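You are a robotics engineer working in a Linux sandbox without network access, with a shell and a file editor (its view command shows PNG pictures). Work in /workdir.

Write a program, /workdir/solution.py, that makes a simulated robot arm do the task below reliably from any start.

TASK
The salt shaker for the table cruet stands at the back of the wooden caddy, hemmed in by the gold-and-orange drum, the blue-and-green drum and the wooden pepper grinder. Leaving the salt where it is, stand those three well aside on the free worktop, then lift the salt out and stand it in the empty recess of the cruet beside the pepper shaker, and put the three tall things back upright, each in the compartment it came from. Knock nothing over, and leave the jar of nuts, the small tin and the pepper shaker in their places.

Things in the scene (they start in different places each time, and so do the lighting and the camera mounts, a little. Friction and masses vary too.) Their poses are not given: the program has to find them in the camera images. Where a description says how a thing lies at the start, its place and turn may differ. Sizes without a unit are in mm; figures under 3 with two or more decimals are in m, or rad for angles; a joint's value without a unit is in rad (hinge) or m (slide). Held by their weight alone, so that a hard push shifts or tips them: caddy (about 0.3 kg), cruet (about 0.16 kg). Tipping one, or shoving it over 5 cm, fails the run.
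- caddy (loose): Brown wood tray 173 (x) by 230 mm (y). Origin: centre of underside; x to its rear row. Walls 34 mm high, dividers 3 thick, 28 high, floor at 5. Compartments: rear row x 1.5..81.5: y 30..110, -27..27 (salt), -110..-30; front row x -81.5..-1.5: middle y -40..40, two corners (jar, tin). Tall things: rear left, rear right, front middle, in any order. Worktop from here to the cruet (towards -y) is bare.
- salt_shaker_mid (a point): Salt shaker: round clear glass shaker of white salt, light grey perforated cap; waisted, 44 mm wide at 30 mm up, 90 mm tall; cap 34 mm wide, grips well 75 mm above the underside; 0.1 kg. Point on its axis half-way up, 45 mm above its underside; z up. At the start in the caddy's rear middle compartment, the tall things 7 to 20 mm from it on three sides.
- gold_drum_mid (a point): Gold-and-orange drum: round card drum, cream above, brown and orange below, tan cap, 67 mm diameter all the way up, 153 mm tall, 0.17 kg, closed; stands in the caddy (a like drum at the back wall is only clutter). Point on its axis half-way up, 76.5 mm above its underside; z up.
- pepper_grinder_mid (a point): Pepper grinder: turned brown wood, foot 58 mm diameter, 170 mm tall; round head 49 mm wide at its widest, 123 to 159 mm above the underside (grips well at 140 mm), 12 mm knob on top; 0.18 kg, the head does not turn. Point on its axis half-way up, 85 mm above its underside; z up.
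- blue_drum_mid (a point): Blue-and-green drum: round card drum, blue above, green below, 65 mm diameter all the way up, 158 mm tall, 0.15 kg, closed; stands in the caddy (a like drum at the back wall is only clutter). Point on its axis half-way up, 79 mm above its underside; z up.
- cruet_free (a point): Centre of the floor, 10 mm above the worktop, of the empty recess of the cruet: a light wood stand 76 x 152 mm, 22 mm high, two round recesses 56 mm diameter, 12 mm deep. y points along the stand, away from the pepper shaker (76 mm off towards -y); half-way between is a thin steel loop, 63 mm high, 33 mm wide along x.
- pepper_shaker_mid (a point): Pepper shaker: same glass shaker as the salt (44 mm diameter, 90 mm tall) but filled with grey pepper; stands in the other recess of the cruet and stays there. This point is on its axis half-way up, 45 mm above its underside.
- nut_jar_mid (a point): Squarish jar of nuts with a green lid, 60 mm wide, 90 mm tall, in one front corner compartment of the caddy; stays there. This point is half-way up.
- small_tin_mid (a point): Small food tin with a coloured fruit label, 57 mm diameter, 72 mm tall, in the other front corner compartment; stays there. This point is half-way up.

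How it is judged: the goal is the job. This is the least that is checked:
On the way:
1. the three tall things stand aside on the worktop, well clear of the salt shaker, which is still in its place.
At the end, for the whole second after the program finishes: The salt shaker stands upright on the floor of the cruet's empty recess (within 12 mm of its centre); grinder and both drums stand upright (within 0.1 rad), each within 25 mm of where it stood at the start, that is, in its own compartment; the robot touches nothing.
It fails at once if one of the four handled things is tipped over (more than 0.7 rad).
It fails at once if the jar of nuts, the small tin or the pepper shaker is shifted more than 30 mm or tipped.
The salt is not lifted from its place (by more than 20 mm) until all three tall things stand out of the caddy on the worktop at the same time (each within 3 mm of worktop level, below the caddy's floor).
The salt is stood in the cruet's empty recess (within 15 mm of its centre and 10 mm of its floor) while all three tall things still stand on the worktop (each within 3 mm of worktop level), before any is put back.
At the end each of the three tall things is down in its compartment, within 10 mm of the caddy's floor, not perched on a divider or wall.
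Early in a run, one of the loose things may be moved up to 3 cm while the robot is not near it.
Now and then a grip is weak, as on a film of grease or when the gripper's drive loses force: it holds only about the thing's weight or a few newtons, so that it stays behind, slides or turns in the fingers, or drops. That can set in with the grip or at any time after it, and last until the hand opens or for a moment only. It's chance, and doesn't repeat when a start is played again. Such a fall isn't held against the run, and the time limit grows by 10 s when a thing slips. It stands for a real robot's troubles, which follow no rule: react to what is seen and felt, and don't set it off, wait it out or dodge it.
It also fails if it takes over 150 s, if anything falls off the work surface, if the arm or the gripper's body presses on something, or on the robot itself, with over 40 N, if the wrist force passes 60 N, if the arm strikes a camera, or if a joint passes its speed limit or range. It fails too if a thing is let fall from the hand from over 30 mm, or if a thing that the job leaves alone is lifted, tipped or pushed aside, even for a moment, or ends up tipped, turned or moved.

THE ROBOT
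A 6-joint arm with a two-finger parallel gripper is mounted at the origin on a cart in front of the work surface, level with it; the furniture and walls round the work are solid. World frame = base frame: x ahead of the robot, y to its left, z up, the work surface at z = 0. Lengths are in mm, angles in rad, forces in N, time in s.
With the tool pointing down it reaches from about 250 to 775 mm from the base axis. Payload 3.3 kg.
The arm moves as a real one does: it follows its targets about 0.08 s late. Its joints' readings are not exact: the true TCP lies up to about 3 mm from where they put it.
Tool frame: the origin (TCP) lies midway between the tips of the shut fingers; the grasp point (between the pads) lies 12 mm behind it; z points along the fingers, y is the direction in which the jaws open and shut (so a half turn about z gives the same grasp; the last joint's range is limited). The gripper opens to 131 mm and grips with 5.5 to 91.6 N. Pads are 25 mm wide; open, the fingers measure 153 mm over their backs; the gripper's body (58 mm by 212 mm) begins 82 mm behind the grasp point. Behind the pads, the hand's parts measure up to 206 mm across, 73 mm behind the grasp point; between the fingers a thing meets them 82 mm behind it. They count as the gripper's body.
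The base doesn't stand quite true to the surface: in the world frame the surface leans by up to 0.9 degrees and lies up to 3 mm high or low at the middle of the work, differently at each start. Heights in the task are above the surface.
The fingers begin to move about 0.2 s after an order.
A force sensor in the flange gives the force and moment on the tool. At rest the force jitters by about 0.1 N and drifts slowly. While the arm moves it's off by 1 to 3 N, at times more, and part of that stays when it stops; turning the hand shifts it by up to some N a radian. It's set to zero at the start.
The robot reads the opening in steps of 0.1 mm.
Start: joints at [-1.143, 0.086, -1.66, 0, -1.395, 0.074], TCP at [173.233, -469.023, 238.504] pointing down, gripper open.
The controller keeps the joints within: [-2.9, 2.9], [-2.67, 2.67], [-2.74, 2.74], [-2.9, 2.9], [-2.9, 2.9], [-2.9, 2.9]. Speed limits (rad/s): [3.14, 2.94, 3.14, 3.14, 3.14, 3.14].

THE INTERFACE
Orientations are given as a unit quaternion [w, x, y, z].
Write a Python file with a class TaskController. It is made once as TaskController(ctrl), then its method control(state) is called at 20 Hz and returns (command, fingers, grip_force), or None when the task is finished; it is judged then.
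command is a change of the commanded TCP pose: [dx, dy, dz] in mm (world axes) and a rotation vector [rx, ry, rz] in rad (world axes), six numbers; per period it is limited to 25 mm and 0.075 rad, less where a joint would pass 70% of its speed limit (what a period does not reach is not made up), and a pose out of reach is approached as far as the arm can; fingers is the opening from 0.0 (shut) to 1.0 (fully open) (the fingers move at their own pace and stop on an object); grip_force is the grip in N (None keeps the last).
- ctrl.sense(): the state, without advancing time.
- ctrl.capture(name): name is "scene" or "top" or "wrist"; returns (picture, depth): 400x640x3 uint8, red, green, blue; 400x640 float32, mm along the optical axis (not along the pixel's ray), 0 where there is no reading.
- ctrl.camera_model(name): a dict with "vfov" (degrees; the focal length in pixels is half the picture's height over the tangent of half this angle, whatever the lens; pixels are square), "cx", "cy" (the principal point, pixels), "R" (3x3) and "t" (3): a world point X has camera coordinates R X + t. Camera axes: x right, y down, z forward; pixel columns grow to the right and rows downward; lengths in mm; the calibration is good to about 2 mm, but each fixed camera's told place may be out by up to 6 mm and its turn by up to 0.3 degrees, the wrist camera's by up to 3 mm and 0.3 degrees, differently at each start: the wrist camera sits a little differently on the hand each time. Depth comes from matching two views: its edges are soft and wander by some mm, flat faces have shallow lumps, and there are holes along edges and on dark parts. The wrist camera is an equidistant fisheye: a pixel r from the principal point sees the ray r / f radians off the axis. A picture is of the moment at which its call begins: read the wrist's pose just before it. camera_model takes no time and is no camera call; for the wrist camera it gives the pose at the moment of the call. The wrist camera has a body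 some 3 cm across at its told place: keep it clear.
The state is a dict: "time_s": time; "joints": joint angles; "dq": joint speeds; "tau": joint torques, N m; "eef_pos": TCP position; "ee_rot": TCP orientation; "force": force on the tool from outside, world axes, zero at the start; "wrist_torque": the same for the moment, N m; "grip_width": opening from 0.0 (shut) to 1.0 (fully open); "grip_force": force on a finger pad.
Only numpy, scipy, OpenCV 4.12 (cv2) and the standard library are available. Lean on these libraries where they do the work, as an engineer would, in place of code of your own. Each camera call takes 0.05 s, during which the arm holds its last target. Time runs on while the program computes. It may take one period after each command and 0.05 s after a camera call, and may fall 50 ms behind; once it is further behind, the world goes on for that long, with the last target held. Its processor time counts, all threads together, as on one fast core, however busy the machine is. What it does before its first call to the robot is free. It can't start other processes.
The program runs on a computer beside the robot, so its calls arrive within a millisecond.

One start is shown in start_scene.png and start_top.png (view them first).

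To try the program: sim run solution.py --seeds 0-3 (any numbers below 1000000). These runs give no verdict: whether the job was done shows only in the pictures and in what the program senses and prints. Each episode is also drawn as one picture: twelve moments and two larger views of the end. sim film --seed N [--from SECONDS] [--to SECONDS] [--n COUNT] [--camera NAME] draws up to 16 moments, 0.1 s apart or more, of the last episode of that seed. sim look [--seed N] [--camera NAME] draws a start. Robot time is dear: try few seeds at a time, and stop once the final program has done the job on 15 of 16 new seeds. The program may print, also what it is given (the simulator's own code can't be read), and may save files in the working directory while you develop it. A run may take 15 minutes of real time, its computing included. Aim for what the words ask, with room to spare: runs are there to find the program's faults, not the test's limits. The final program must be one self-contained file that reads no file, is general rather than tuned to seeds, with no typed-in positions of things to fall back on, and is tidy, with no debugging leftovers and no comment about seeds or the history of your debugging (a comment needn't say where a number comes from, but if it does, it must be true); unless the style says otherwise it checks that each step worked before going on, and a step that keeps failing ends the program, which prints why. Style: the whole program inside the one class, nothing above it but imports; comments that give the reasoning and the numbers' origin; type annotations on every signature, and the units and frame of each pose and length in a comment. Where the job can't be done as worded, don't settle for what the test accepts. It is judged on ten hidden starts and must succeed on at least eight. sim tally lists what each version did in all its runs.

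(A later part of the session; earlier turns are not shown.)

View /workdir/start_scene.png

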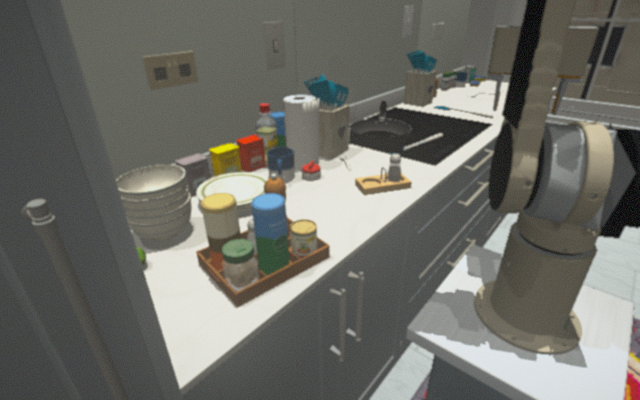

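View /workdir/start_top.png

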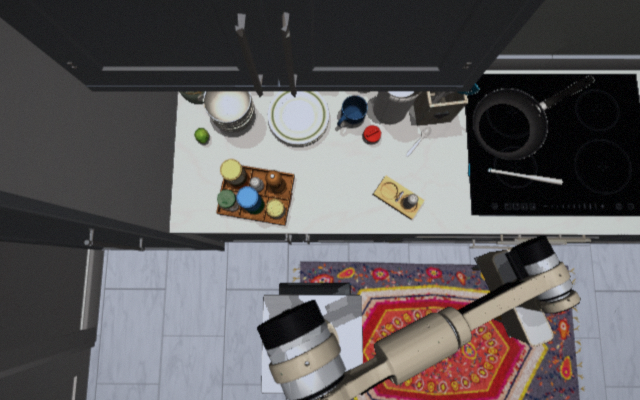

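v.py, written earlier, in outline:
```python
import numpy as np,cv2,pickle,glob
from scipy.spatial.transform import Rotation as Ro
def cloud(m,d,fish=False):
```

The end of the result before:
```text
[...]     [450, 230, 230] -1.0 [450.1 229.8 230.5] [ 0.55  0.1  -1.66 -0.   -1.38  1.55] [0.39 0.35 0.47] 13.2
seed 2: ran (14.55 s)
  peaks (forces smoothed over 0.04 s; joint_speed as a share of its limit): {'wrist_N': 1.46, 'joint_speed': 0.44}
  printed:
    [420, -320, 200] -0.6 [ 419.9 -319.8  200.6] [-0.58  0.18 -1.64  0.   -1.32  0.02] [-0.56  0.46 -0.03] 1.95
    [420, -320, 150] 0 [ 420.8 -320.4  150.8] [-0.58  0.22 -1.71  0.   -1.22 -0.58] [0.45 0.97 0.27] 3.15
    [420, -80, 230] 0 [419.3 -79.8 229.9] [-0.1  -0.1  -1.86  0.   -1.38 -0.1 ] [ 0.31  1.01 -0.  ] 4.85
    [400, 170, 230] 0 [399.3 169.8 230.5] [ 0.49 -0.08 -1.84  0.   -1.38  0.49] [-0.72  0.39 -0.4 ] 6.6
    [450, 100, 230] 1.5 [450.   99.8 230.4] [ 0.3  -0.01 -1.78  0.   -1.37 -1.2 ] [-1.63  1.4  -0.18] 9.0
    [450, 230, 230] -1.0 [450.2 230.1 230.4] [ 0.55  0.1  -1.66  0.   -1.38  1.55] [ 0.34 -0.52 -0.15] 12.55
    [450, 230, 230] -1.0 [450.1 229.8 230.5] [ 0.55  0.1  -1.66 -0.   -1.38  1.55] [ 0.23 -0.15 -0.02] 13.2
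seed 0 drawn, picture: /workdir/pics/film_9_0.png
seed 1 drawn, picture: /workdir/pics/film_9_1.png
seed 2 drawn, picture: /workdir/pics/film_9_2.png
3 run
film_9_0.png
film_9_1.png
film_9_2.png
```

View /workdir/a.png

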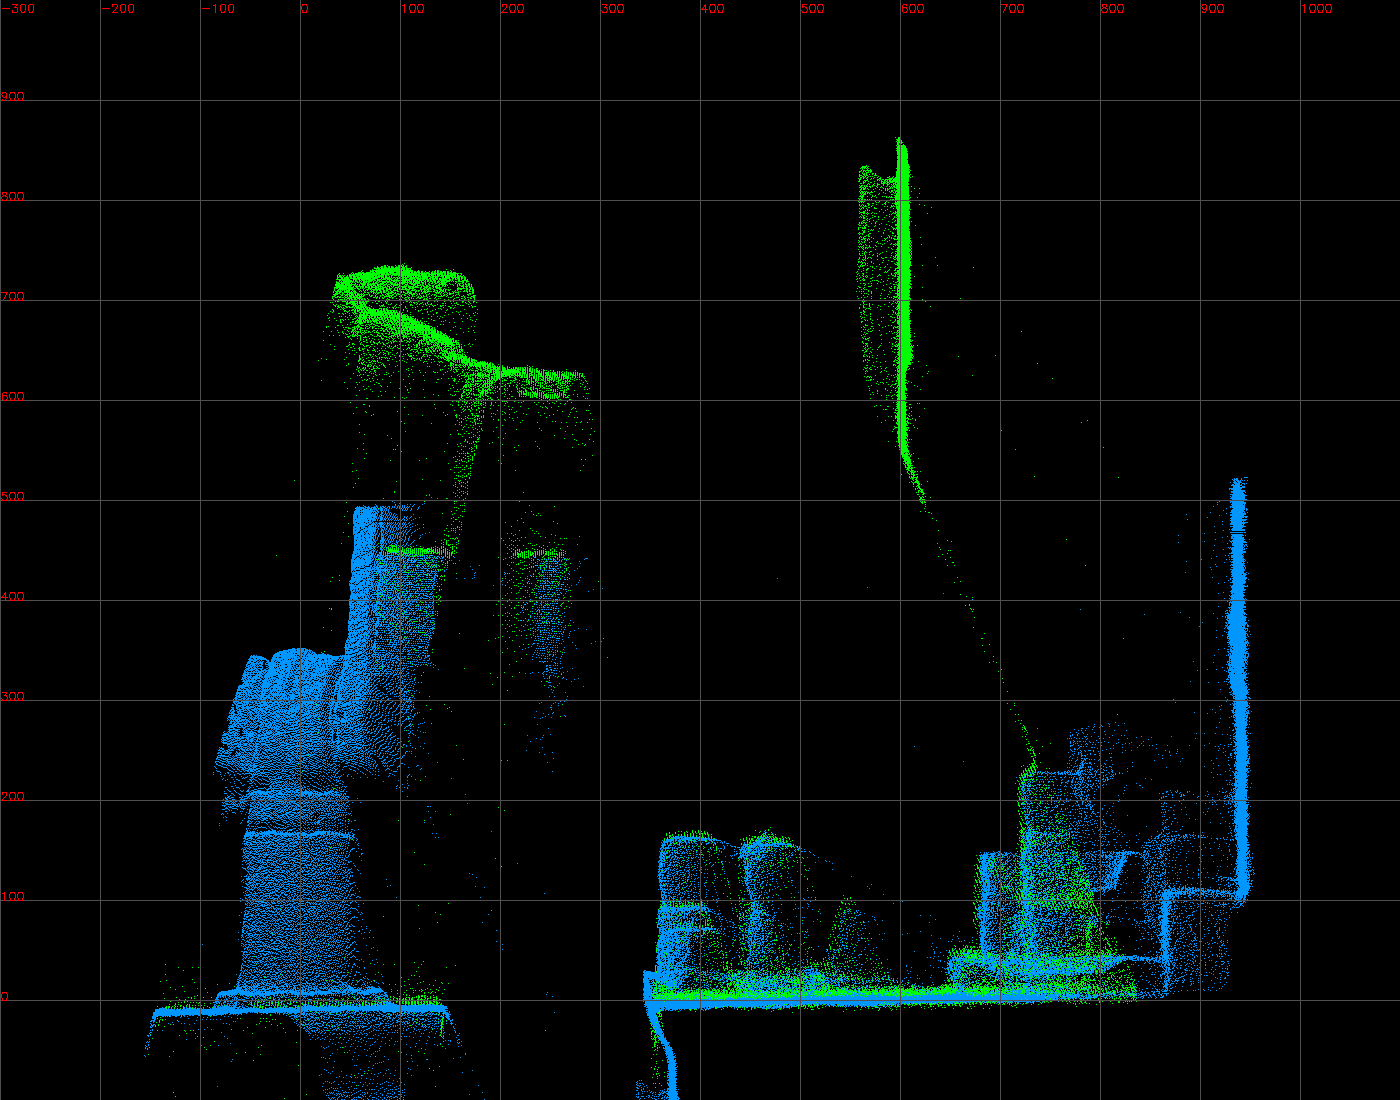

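```bash
cd /workdir; cat > v3.py <<'E'
from v import *
D=[pickle.load(open(f,'rb')) for f in sorted(glob.glob('d/q_*'))]
W=[o for o in D[0][0] if o[0]=='wrist']
rows=[np.hstack([o[3][...,::-1],cv2.applyColorMap(np.clip((cloud(o[2],o[4],True)[...,2]+20)*1.2,0,255).astype(np.uint8)*(o[4]>0),cv2.COLORMAP_TURBO)]) for o in W[:6]]
cv2.imwrite('a.png',np.vstack(rows[1:5]))
from scipy.optimize import least_squares
L=D[0][1][::3];Q=np.array([s['joints'] for s in L]);X=np.array([s['eef_pos'] for s in L])
def fk(a,q):
    h,l1,l2,l3,o=a;t1=q[:,1];t2=q[:,1]-q[:,2];t3=t2-q[:,4]
    r=l1*np.sin(t1)+l2*np.sin(t2)+l3*np.sin(t3);z=h+l1*np.cos(t1)+l2*np.cos(t2)+l3*np.cos(t3)
    return np.c_[r*np.cos(q[:,0])-o*np.sin(q[:,0]),r*np.sin(q[:,0])+o*np.cos(q[:,0]),z]
r=least_squares(lambda a:(fk(a,Q)-X).ravel(),[280,380,400,330,0]);print(r.x,abs(r.fun).max())
T=[pickle.load(open(f,'rb')) for f in sorted(glob.glob('d/p_*'))]
cv2.imwrite('b.png',np.vstack([np.hstack([ortho(cloud(T[i+j]['top'][0],T[i+j]['top'][2]),*T[i+j]['top'][1:],x0=300,x1=800,s=.8)[0] for j in (0,1)]) for i in (0,2,4)]))
E
python3 v3.py
```

View /workdir/a.png

View /workdir/b.png

View /workdir/pics/film_9_0.png

```text
[278.75872999 391.76264007 472.19949754 348.07513152 -36.93463215] 0.261839429183766
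```

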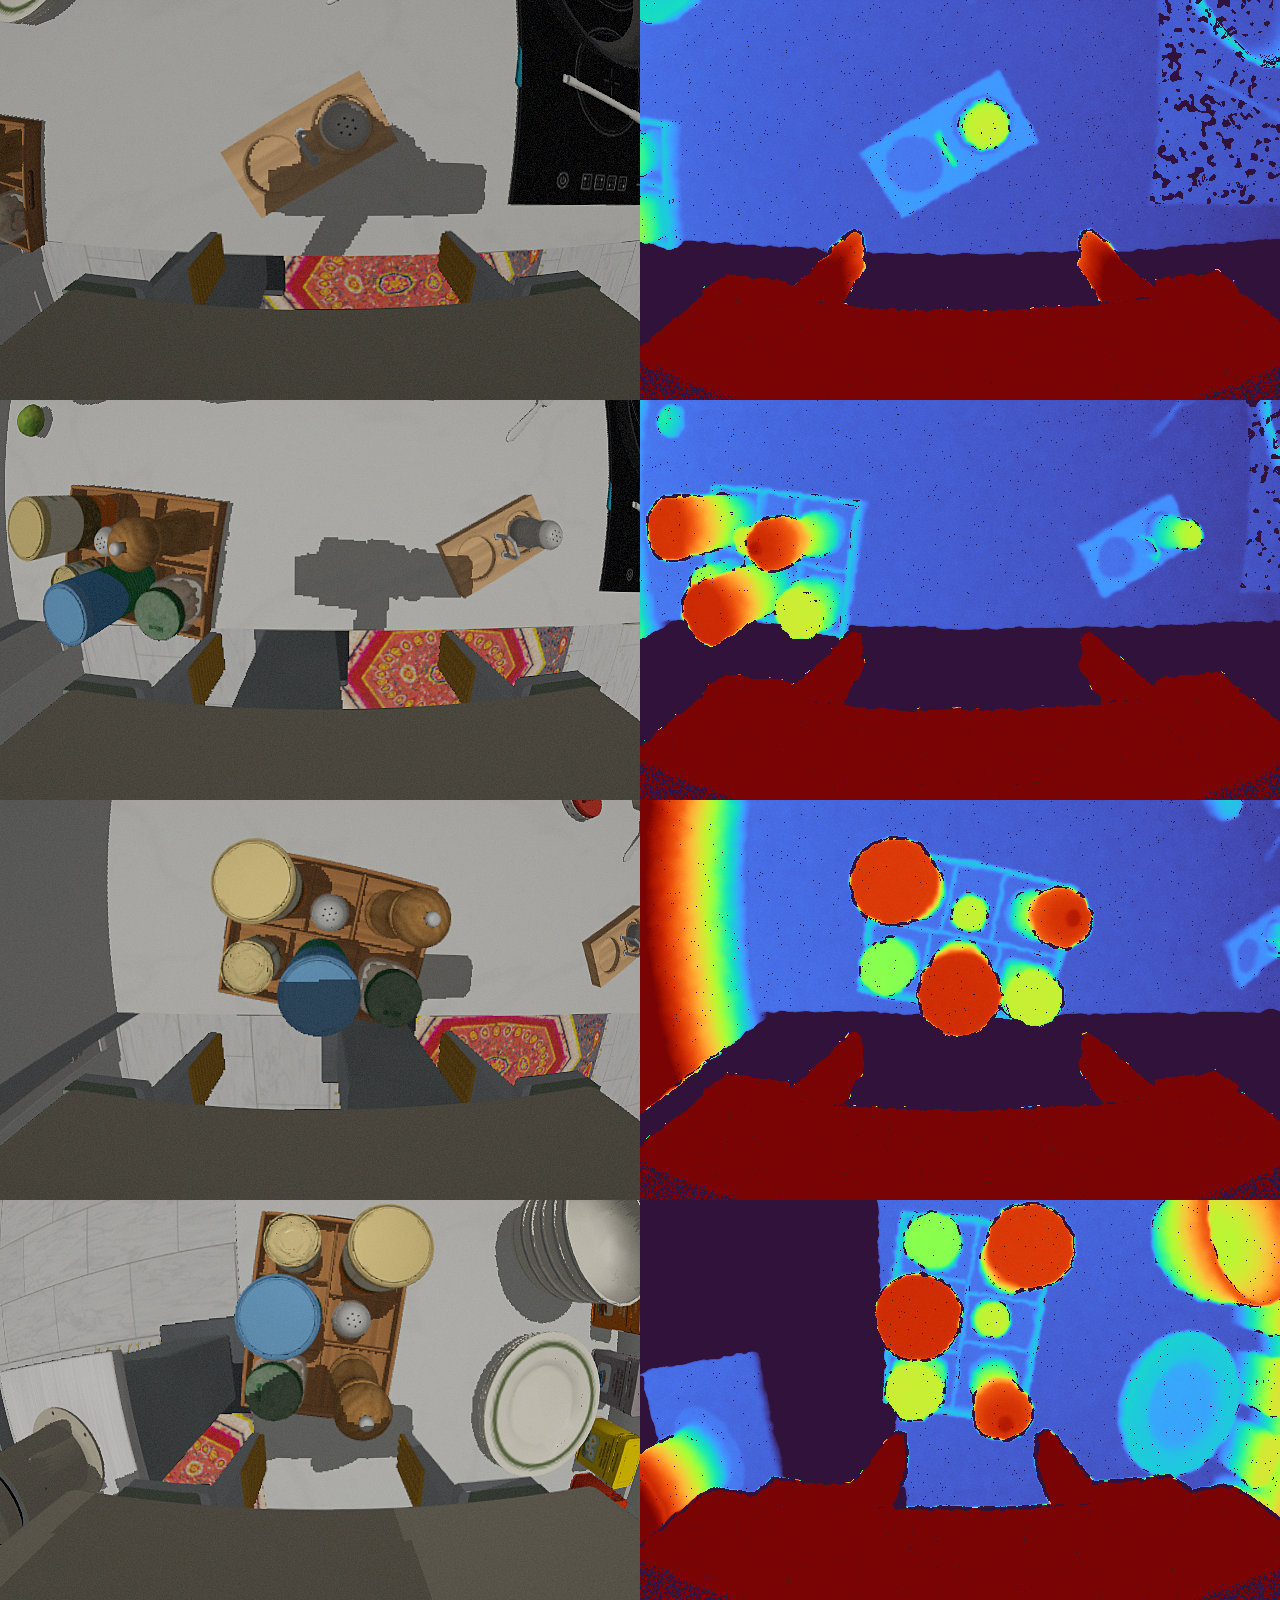

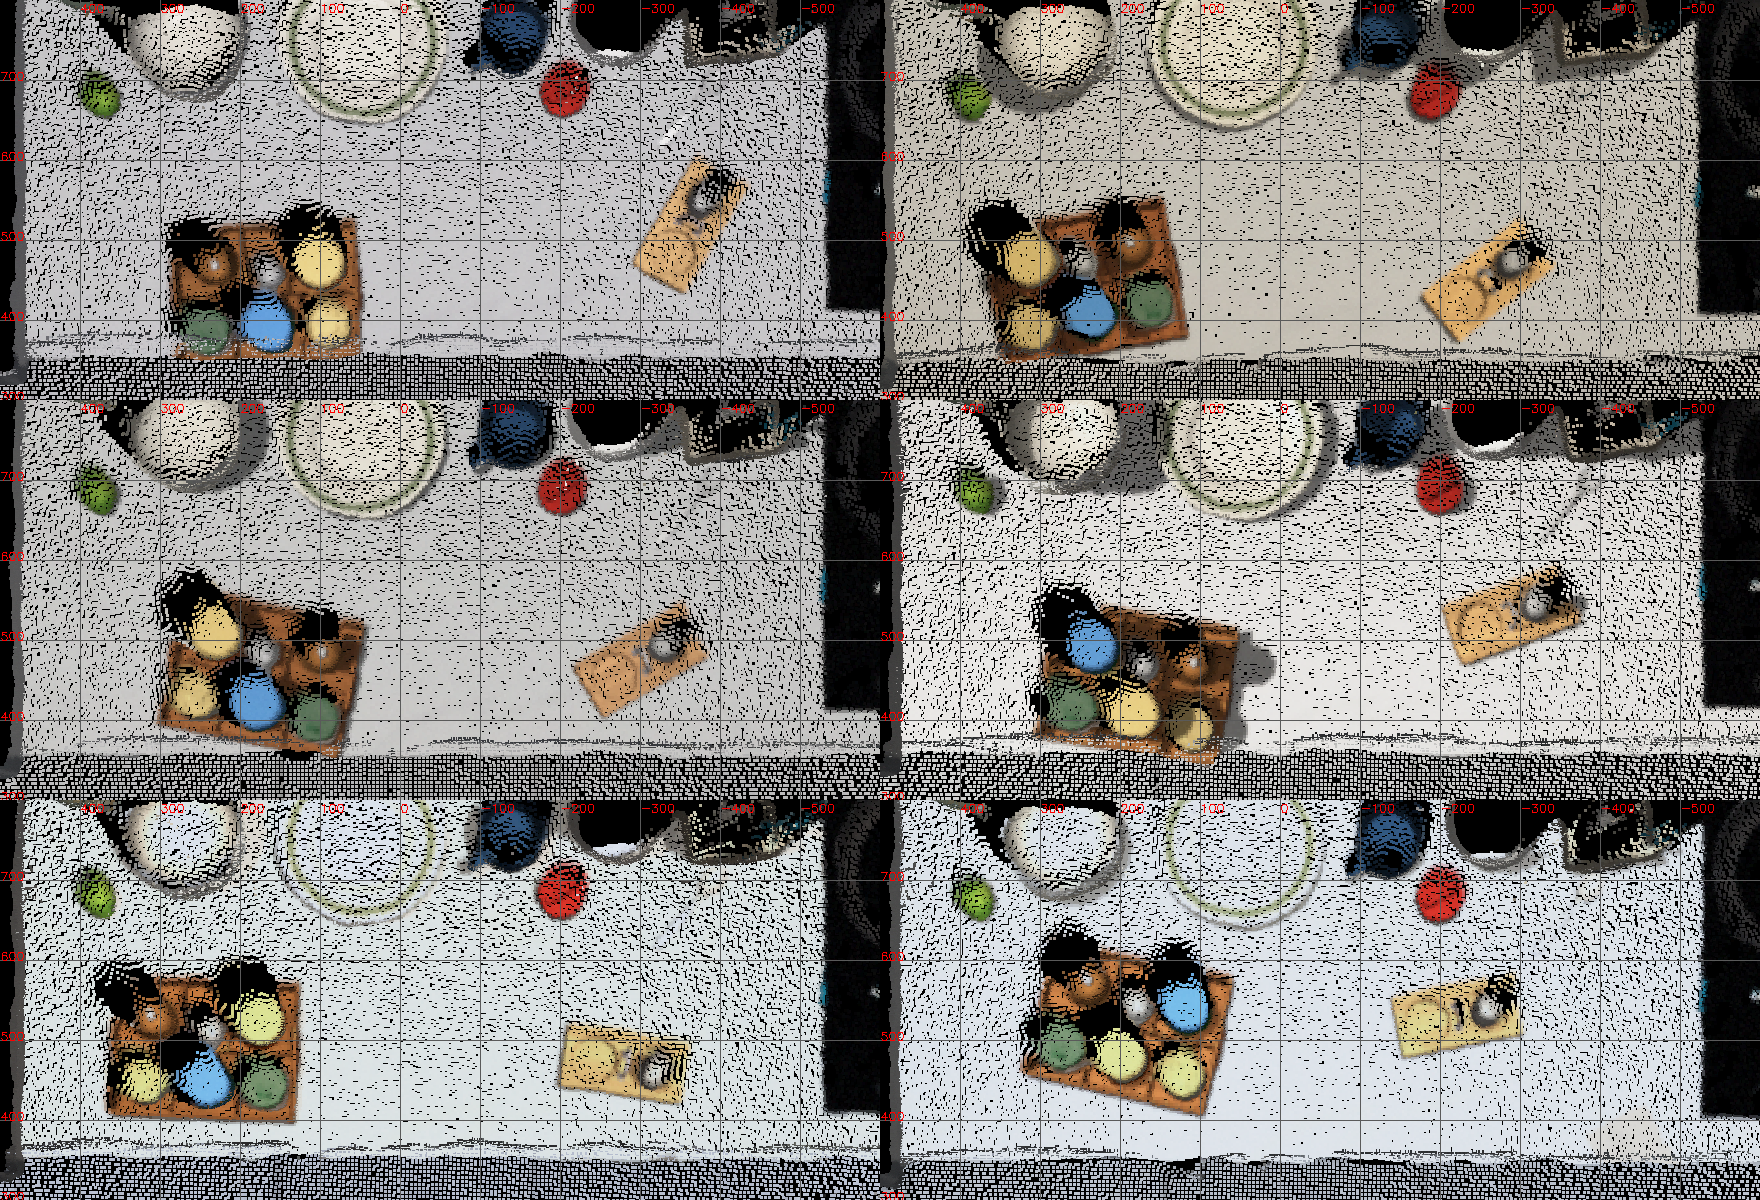

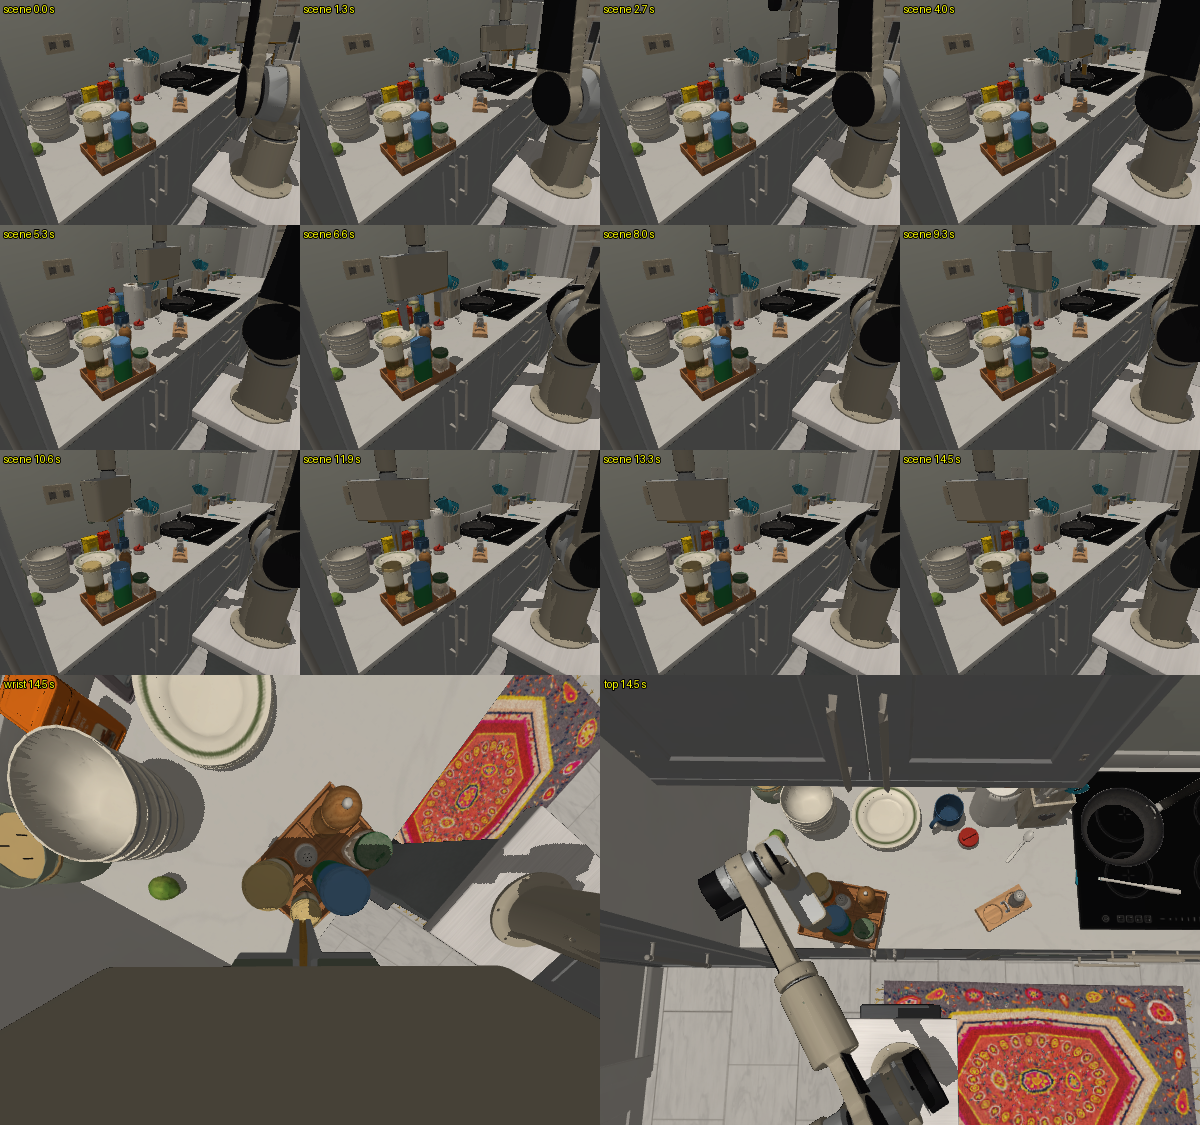

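```bash
cd /workdir; cat > v4.py <<'E'
from v import *
D=[pickle.load(open(f,'rb')) for f in sorted(glob.glob('d/q_*'))]
def plot(sets,x0,x1,y0,y1,s,g=20):
    I=np.zeros((int((y1-y0)*s),int((x1-x0)*s),3),np.uint8)
    for x in range(x0,x1,g): cv2.line(I,(int((x-x0)*s),0),(int((x-x0)*s),9999),(70,70,70));cv2.putText(I,str(x),(int((x-x0)*s),12),0,.35,(255,255,255))
    for y in range(y0,y1,g): cv2.line(I,(0,int((y1-y)*s)),(9999,int((y1-y)*s)),(70,70,70));cv2.putText(I,str(y),(0,int((y1-y)*s)),0,.35,(255,255,255))
    for (a,b),col in zip(sets,[(0,255,0),(255,150,0),(0,100,255),(255,255,255)]*9):
        r=((y1-b)*s).astype(int);c=((a-x0)*s).astype(int);k=(r>=0)&(r<I.shape[0])&(c>=0)&(c<I.shape[1]);I[r[k],c[k]]=col
    return I
if __name__=='__main__':
  H=[]
  for out,log in D:
    for i,o in enumerate([o for o in out if o[0]=='wrist']):
        st=o[1];R=Ro.from_quat(st['ee_rot'],scalar_first=True).as_matrix()
        P=(cloud(o[2],o[4],True)-st['eef_pos'])@R;p=P[(o[4]>0)&(P[...,2]<10)&(abs(P[...,1])<115)&(P[...,0]<50)]
        if i==0:H.append(p)
        b=p[(abs(p[:,1])<60)&(p[:,2]<-105)&(p[:,2]>-150)]
        f=p[(p[:,2]>-25)&(p[:,2]<-5)&(abs(p[:,0])<8)]
        print(i,st['grip_width']*131,'body x',np.median(b[:,0]),'pads',np.median(f[f[:,1]>0,1]),np.median(f[f[:,1]<0,1]), np.percentile(p[:,2],99.9))
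  A=plot([(p[:,1],-p[:,2]) for p in H],-120,120,-20,140,4);B=plot([(p[:,0],-p[:,2]) for p in H],-40,60,-20,140,4);C=plot([(p[:,1],p[:,0]) for p in H],-120,220,-40,60,4)
  cv2.imwrite('a.png',np.vstack([np.hstack([A,B]),C]))
  S=[];S2=[]
  for out,log in D:
    o=[o for o in out if o[0]=='top'][1];st=o[1];P=cloud(o[2],o[4]);p=P[(o[4]>0)&(P[...,2]>500)&(P[...,0]>200)&(P[...,0]<520)&(abs(P[...,1])<300)]
    p=Ro.from_euler('z',-st['joints'][0]).apply(p-st['eef_pos']);S.append((p[:,0],p[:,1]));S2.append((p[:,0],p[:,2]))
  cv2.imwrite('b.png',np.hstack([plot(S,-200,100,-100,200,2),plot(S2,-200,100,200,500,2)]))
  # profiles
  G=[];SS=[]
  for out,log in D:
    W=[o for o in out if o[0]=='wrist'];o=W[3];P=cloud(o[2],o[4],True)[o[4]>0]
    P=P[(P[:,0]<640)&(P[:,0]>340)&(P[:,1]<400)&(P[:,2]<190)&(P[:,2]>-20)]
    t=P[(abs(P[:,2])<8)];c=np.linalg.lstsq(np.c_[t[:,:2],np.ones(len(t))],t[:,2],rcond=None)[0];print(c)
    k=P[P[:,2]-np.c_[P[:,:2],np.ones(len(P))]@c>169];g=np.median(k,0);print(g)
    for o in W[2:6]:
        P=cloud(o[2],o[4],True)[o[4]>0];z=P[:,2]-np.c_[P[:,:2],np.ones(len(P))]@c
        G.append((np.hypot(*(P[:,:2]-g[:2]).T),z-5))
    o=W[1];P=cloud(o[2],o[4],True)[o[4]>0];z=P[:,2]-np.c_[P[:,:2],np.ones(len(P))]@c
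    g=np.median(P[(z>92)&(z<110)&(P[:,0]<640)&(P[:,1]<-150)],0)
    for o in W[0:3]:
        P=cloud(o[2],o[4],True)[o[4]>0];z=P[:,2]-np.c_[P[:,:2],np.ones(len(P))]@c
        SS.append((np.hypot(*(P[:,:2]-g[:2]).T),z-10))
  cv2.imwrite('c.png',np.hstack([plot(G[i*4:i*4+4],0,50,-10,180,5,10) for i in range(3)]+[plot(SS[i*3:i*3+3],0,50,-10,180,5,10) for i in range(3)]))
E
python3 v4.py
```

View /workdir/a.png

View /workdir/b.png

View /workdir/c.png

```text
0 130.98601921024547 body x 26.290308787839457 pads 65.2223378181963 -65.9975961177903 1.3851299271641737
1 130.98601921024547 body x 26.299744542467543 pads 65.37393943406668 -66.25430954033175 1.9901061698049043
2 130.98601921024547 body x 26.292738420424627 pads 65.51429527187884 -66.08571867819816 0.27583208118951325
3 130.98601921024547 body x 26.298960836618836 pads 65.2033177147348 -65.91600527648448 1.1451166453362718
4 78.6419423692636 body x 26.292860335267513 pads 39.05519205828101 -39.65404519841052 0.10850115787103766
5 0.5033084311632872 body x 26.281898501040747 pads 8.692395700652742 -9.354205066206697 -4.979830094496869
6 0.5033084311632872 body x 26.29657193971625 pads 10.581026651685288 -10.143450921177504 -5.909037113527271
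0 130.98601921024547 body x 26.541368716227268 pads 62.732336556768814 -68.5193970018663 0.46405539592043765
1 130.98601921024547 body x 26.533826180839863 pads 62.77115041605646 -68.71424661963728 1.4665098845324847
2 130.98601921024547 body x 26.551118232798903 pads 62.85925868987283 -68.4453949906182 -0.22969323936400712
3 130.98601921024547 body x 26.55536142733981 pads 63.01928240478336 -68.76936333664426 1.3785371247116327
4 78.6419423692636 body x 26.548417704653705 pads 36.65898326059381 -42.46439214940138 0.9645905428828537
5 0.5033084311632872 body x 26.556224598812413 pads 7.396362910415786 -13.378857759407833 -4.1745962954901366
6 0.5033084311632872 body x 26.576728196818678 pads 7.736302029535414 -13.49904320567273 -5.732895172075646
0 130.98601921024547 body x 25.917704638935223 pads 65.70216530516676 -65.73949664978544 0.17157080780296183
1 130.98601921024547 body x 25.903997629722735 pads 65.33863416579565 -65.50104442894266 1.3507858663149461
2 130.98601921024547 body x 25.920340620064614 pads 65.37222248699713 -65.53165649712696 1.3084857547959654
3 130.98601921024547 body x 25.91202418222727 pads 65.30454943650852 -65.14755466833098 0.857364523227786
4 78.6419423692636 body x 25.898104354422443 pads 38.60228420952753 -40.058399991990456 0.8401666014460794
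5 0.5033084311632872 body x 25.907493396486927 pads 9.906448882926183 -10.007721139061559 -4.8097771088313825
6 0.5033084311632872 body x 25.905251574640097 pads 9.349931652377556 -12.224132031662906 -4.870373917771823
[-0.00432798  0.01453202  3.48906982]
[476.01595666  96.13166895 175.93498627]
[-2.02112046e-02  4.89571438e-03  7.10374213e+00]
[495.62277324 179.6309483  171.17848292]
[-0.00098334  0.01071336  0.89710921]
[462.39559619 105.62401467 173.79858572]
```

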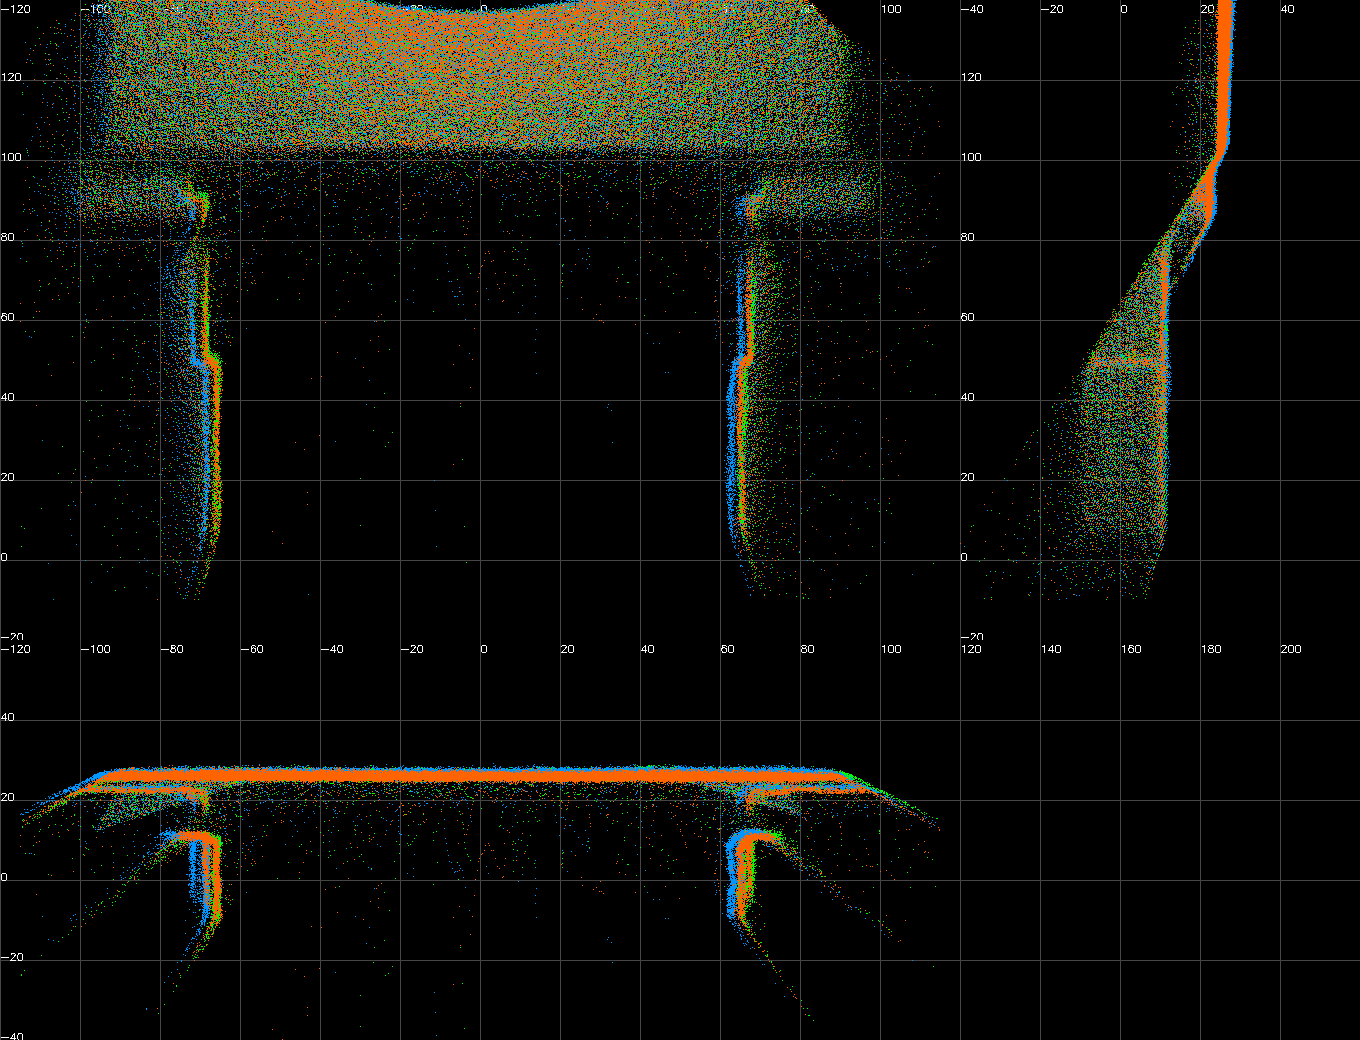

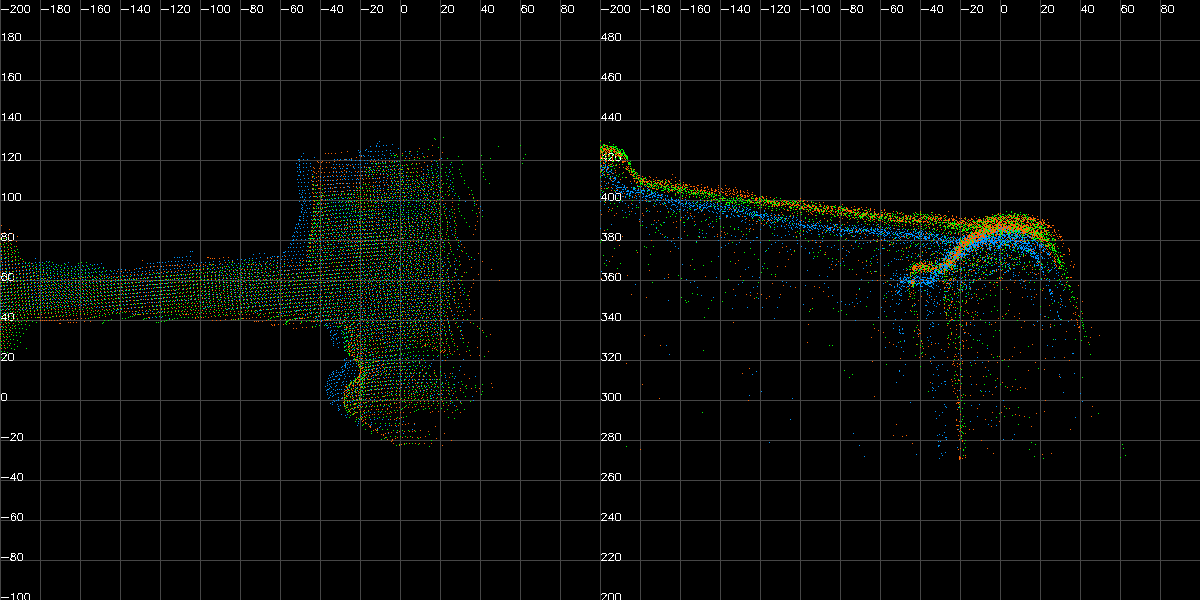

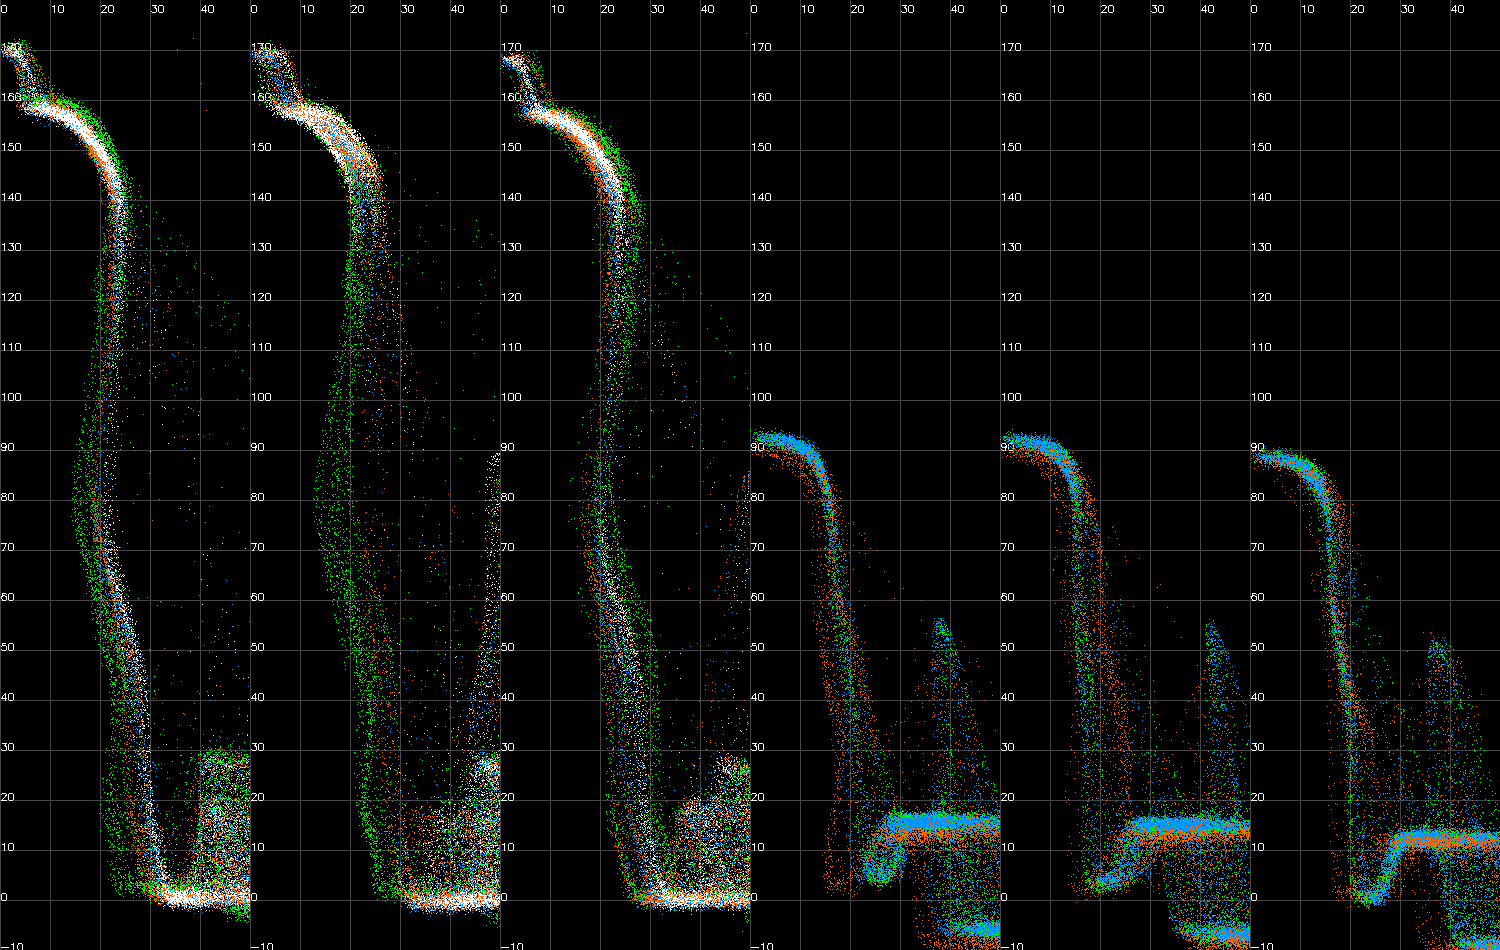

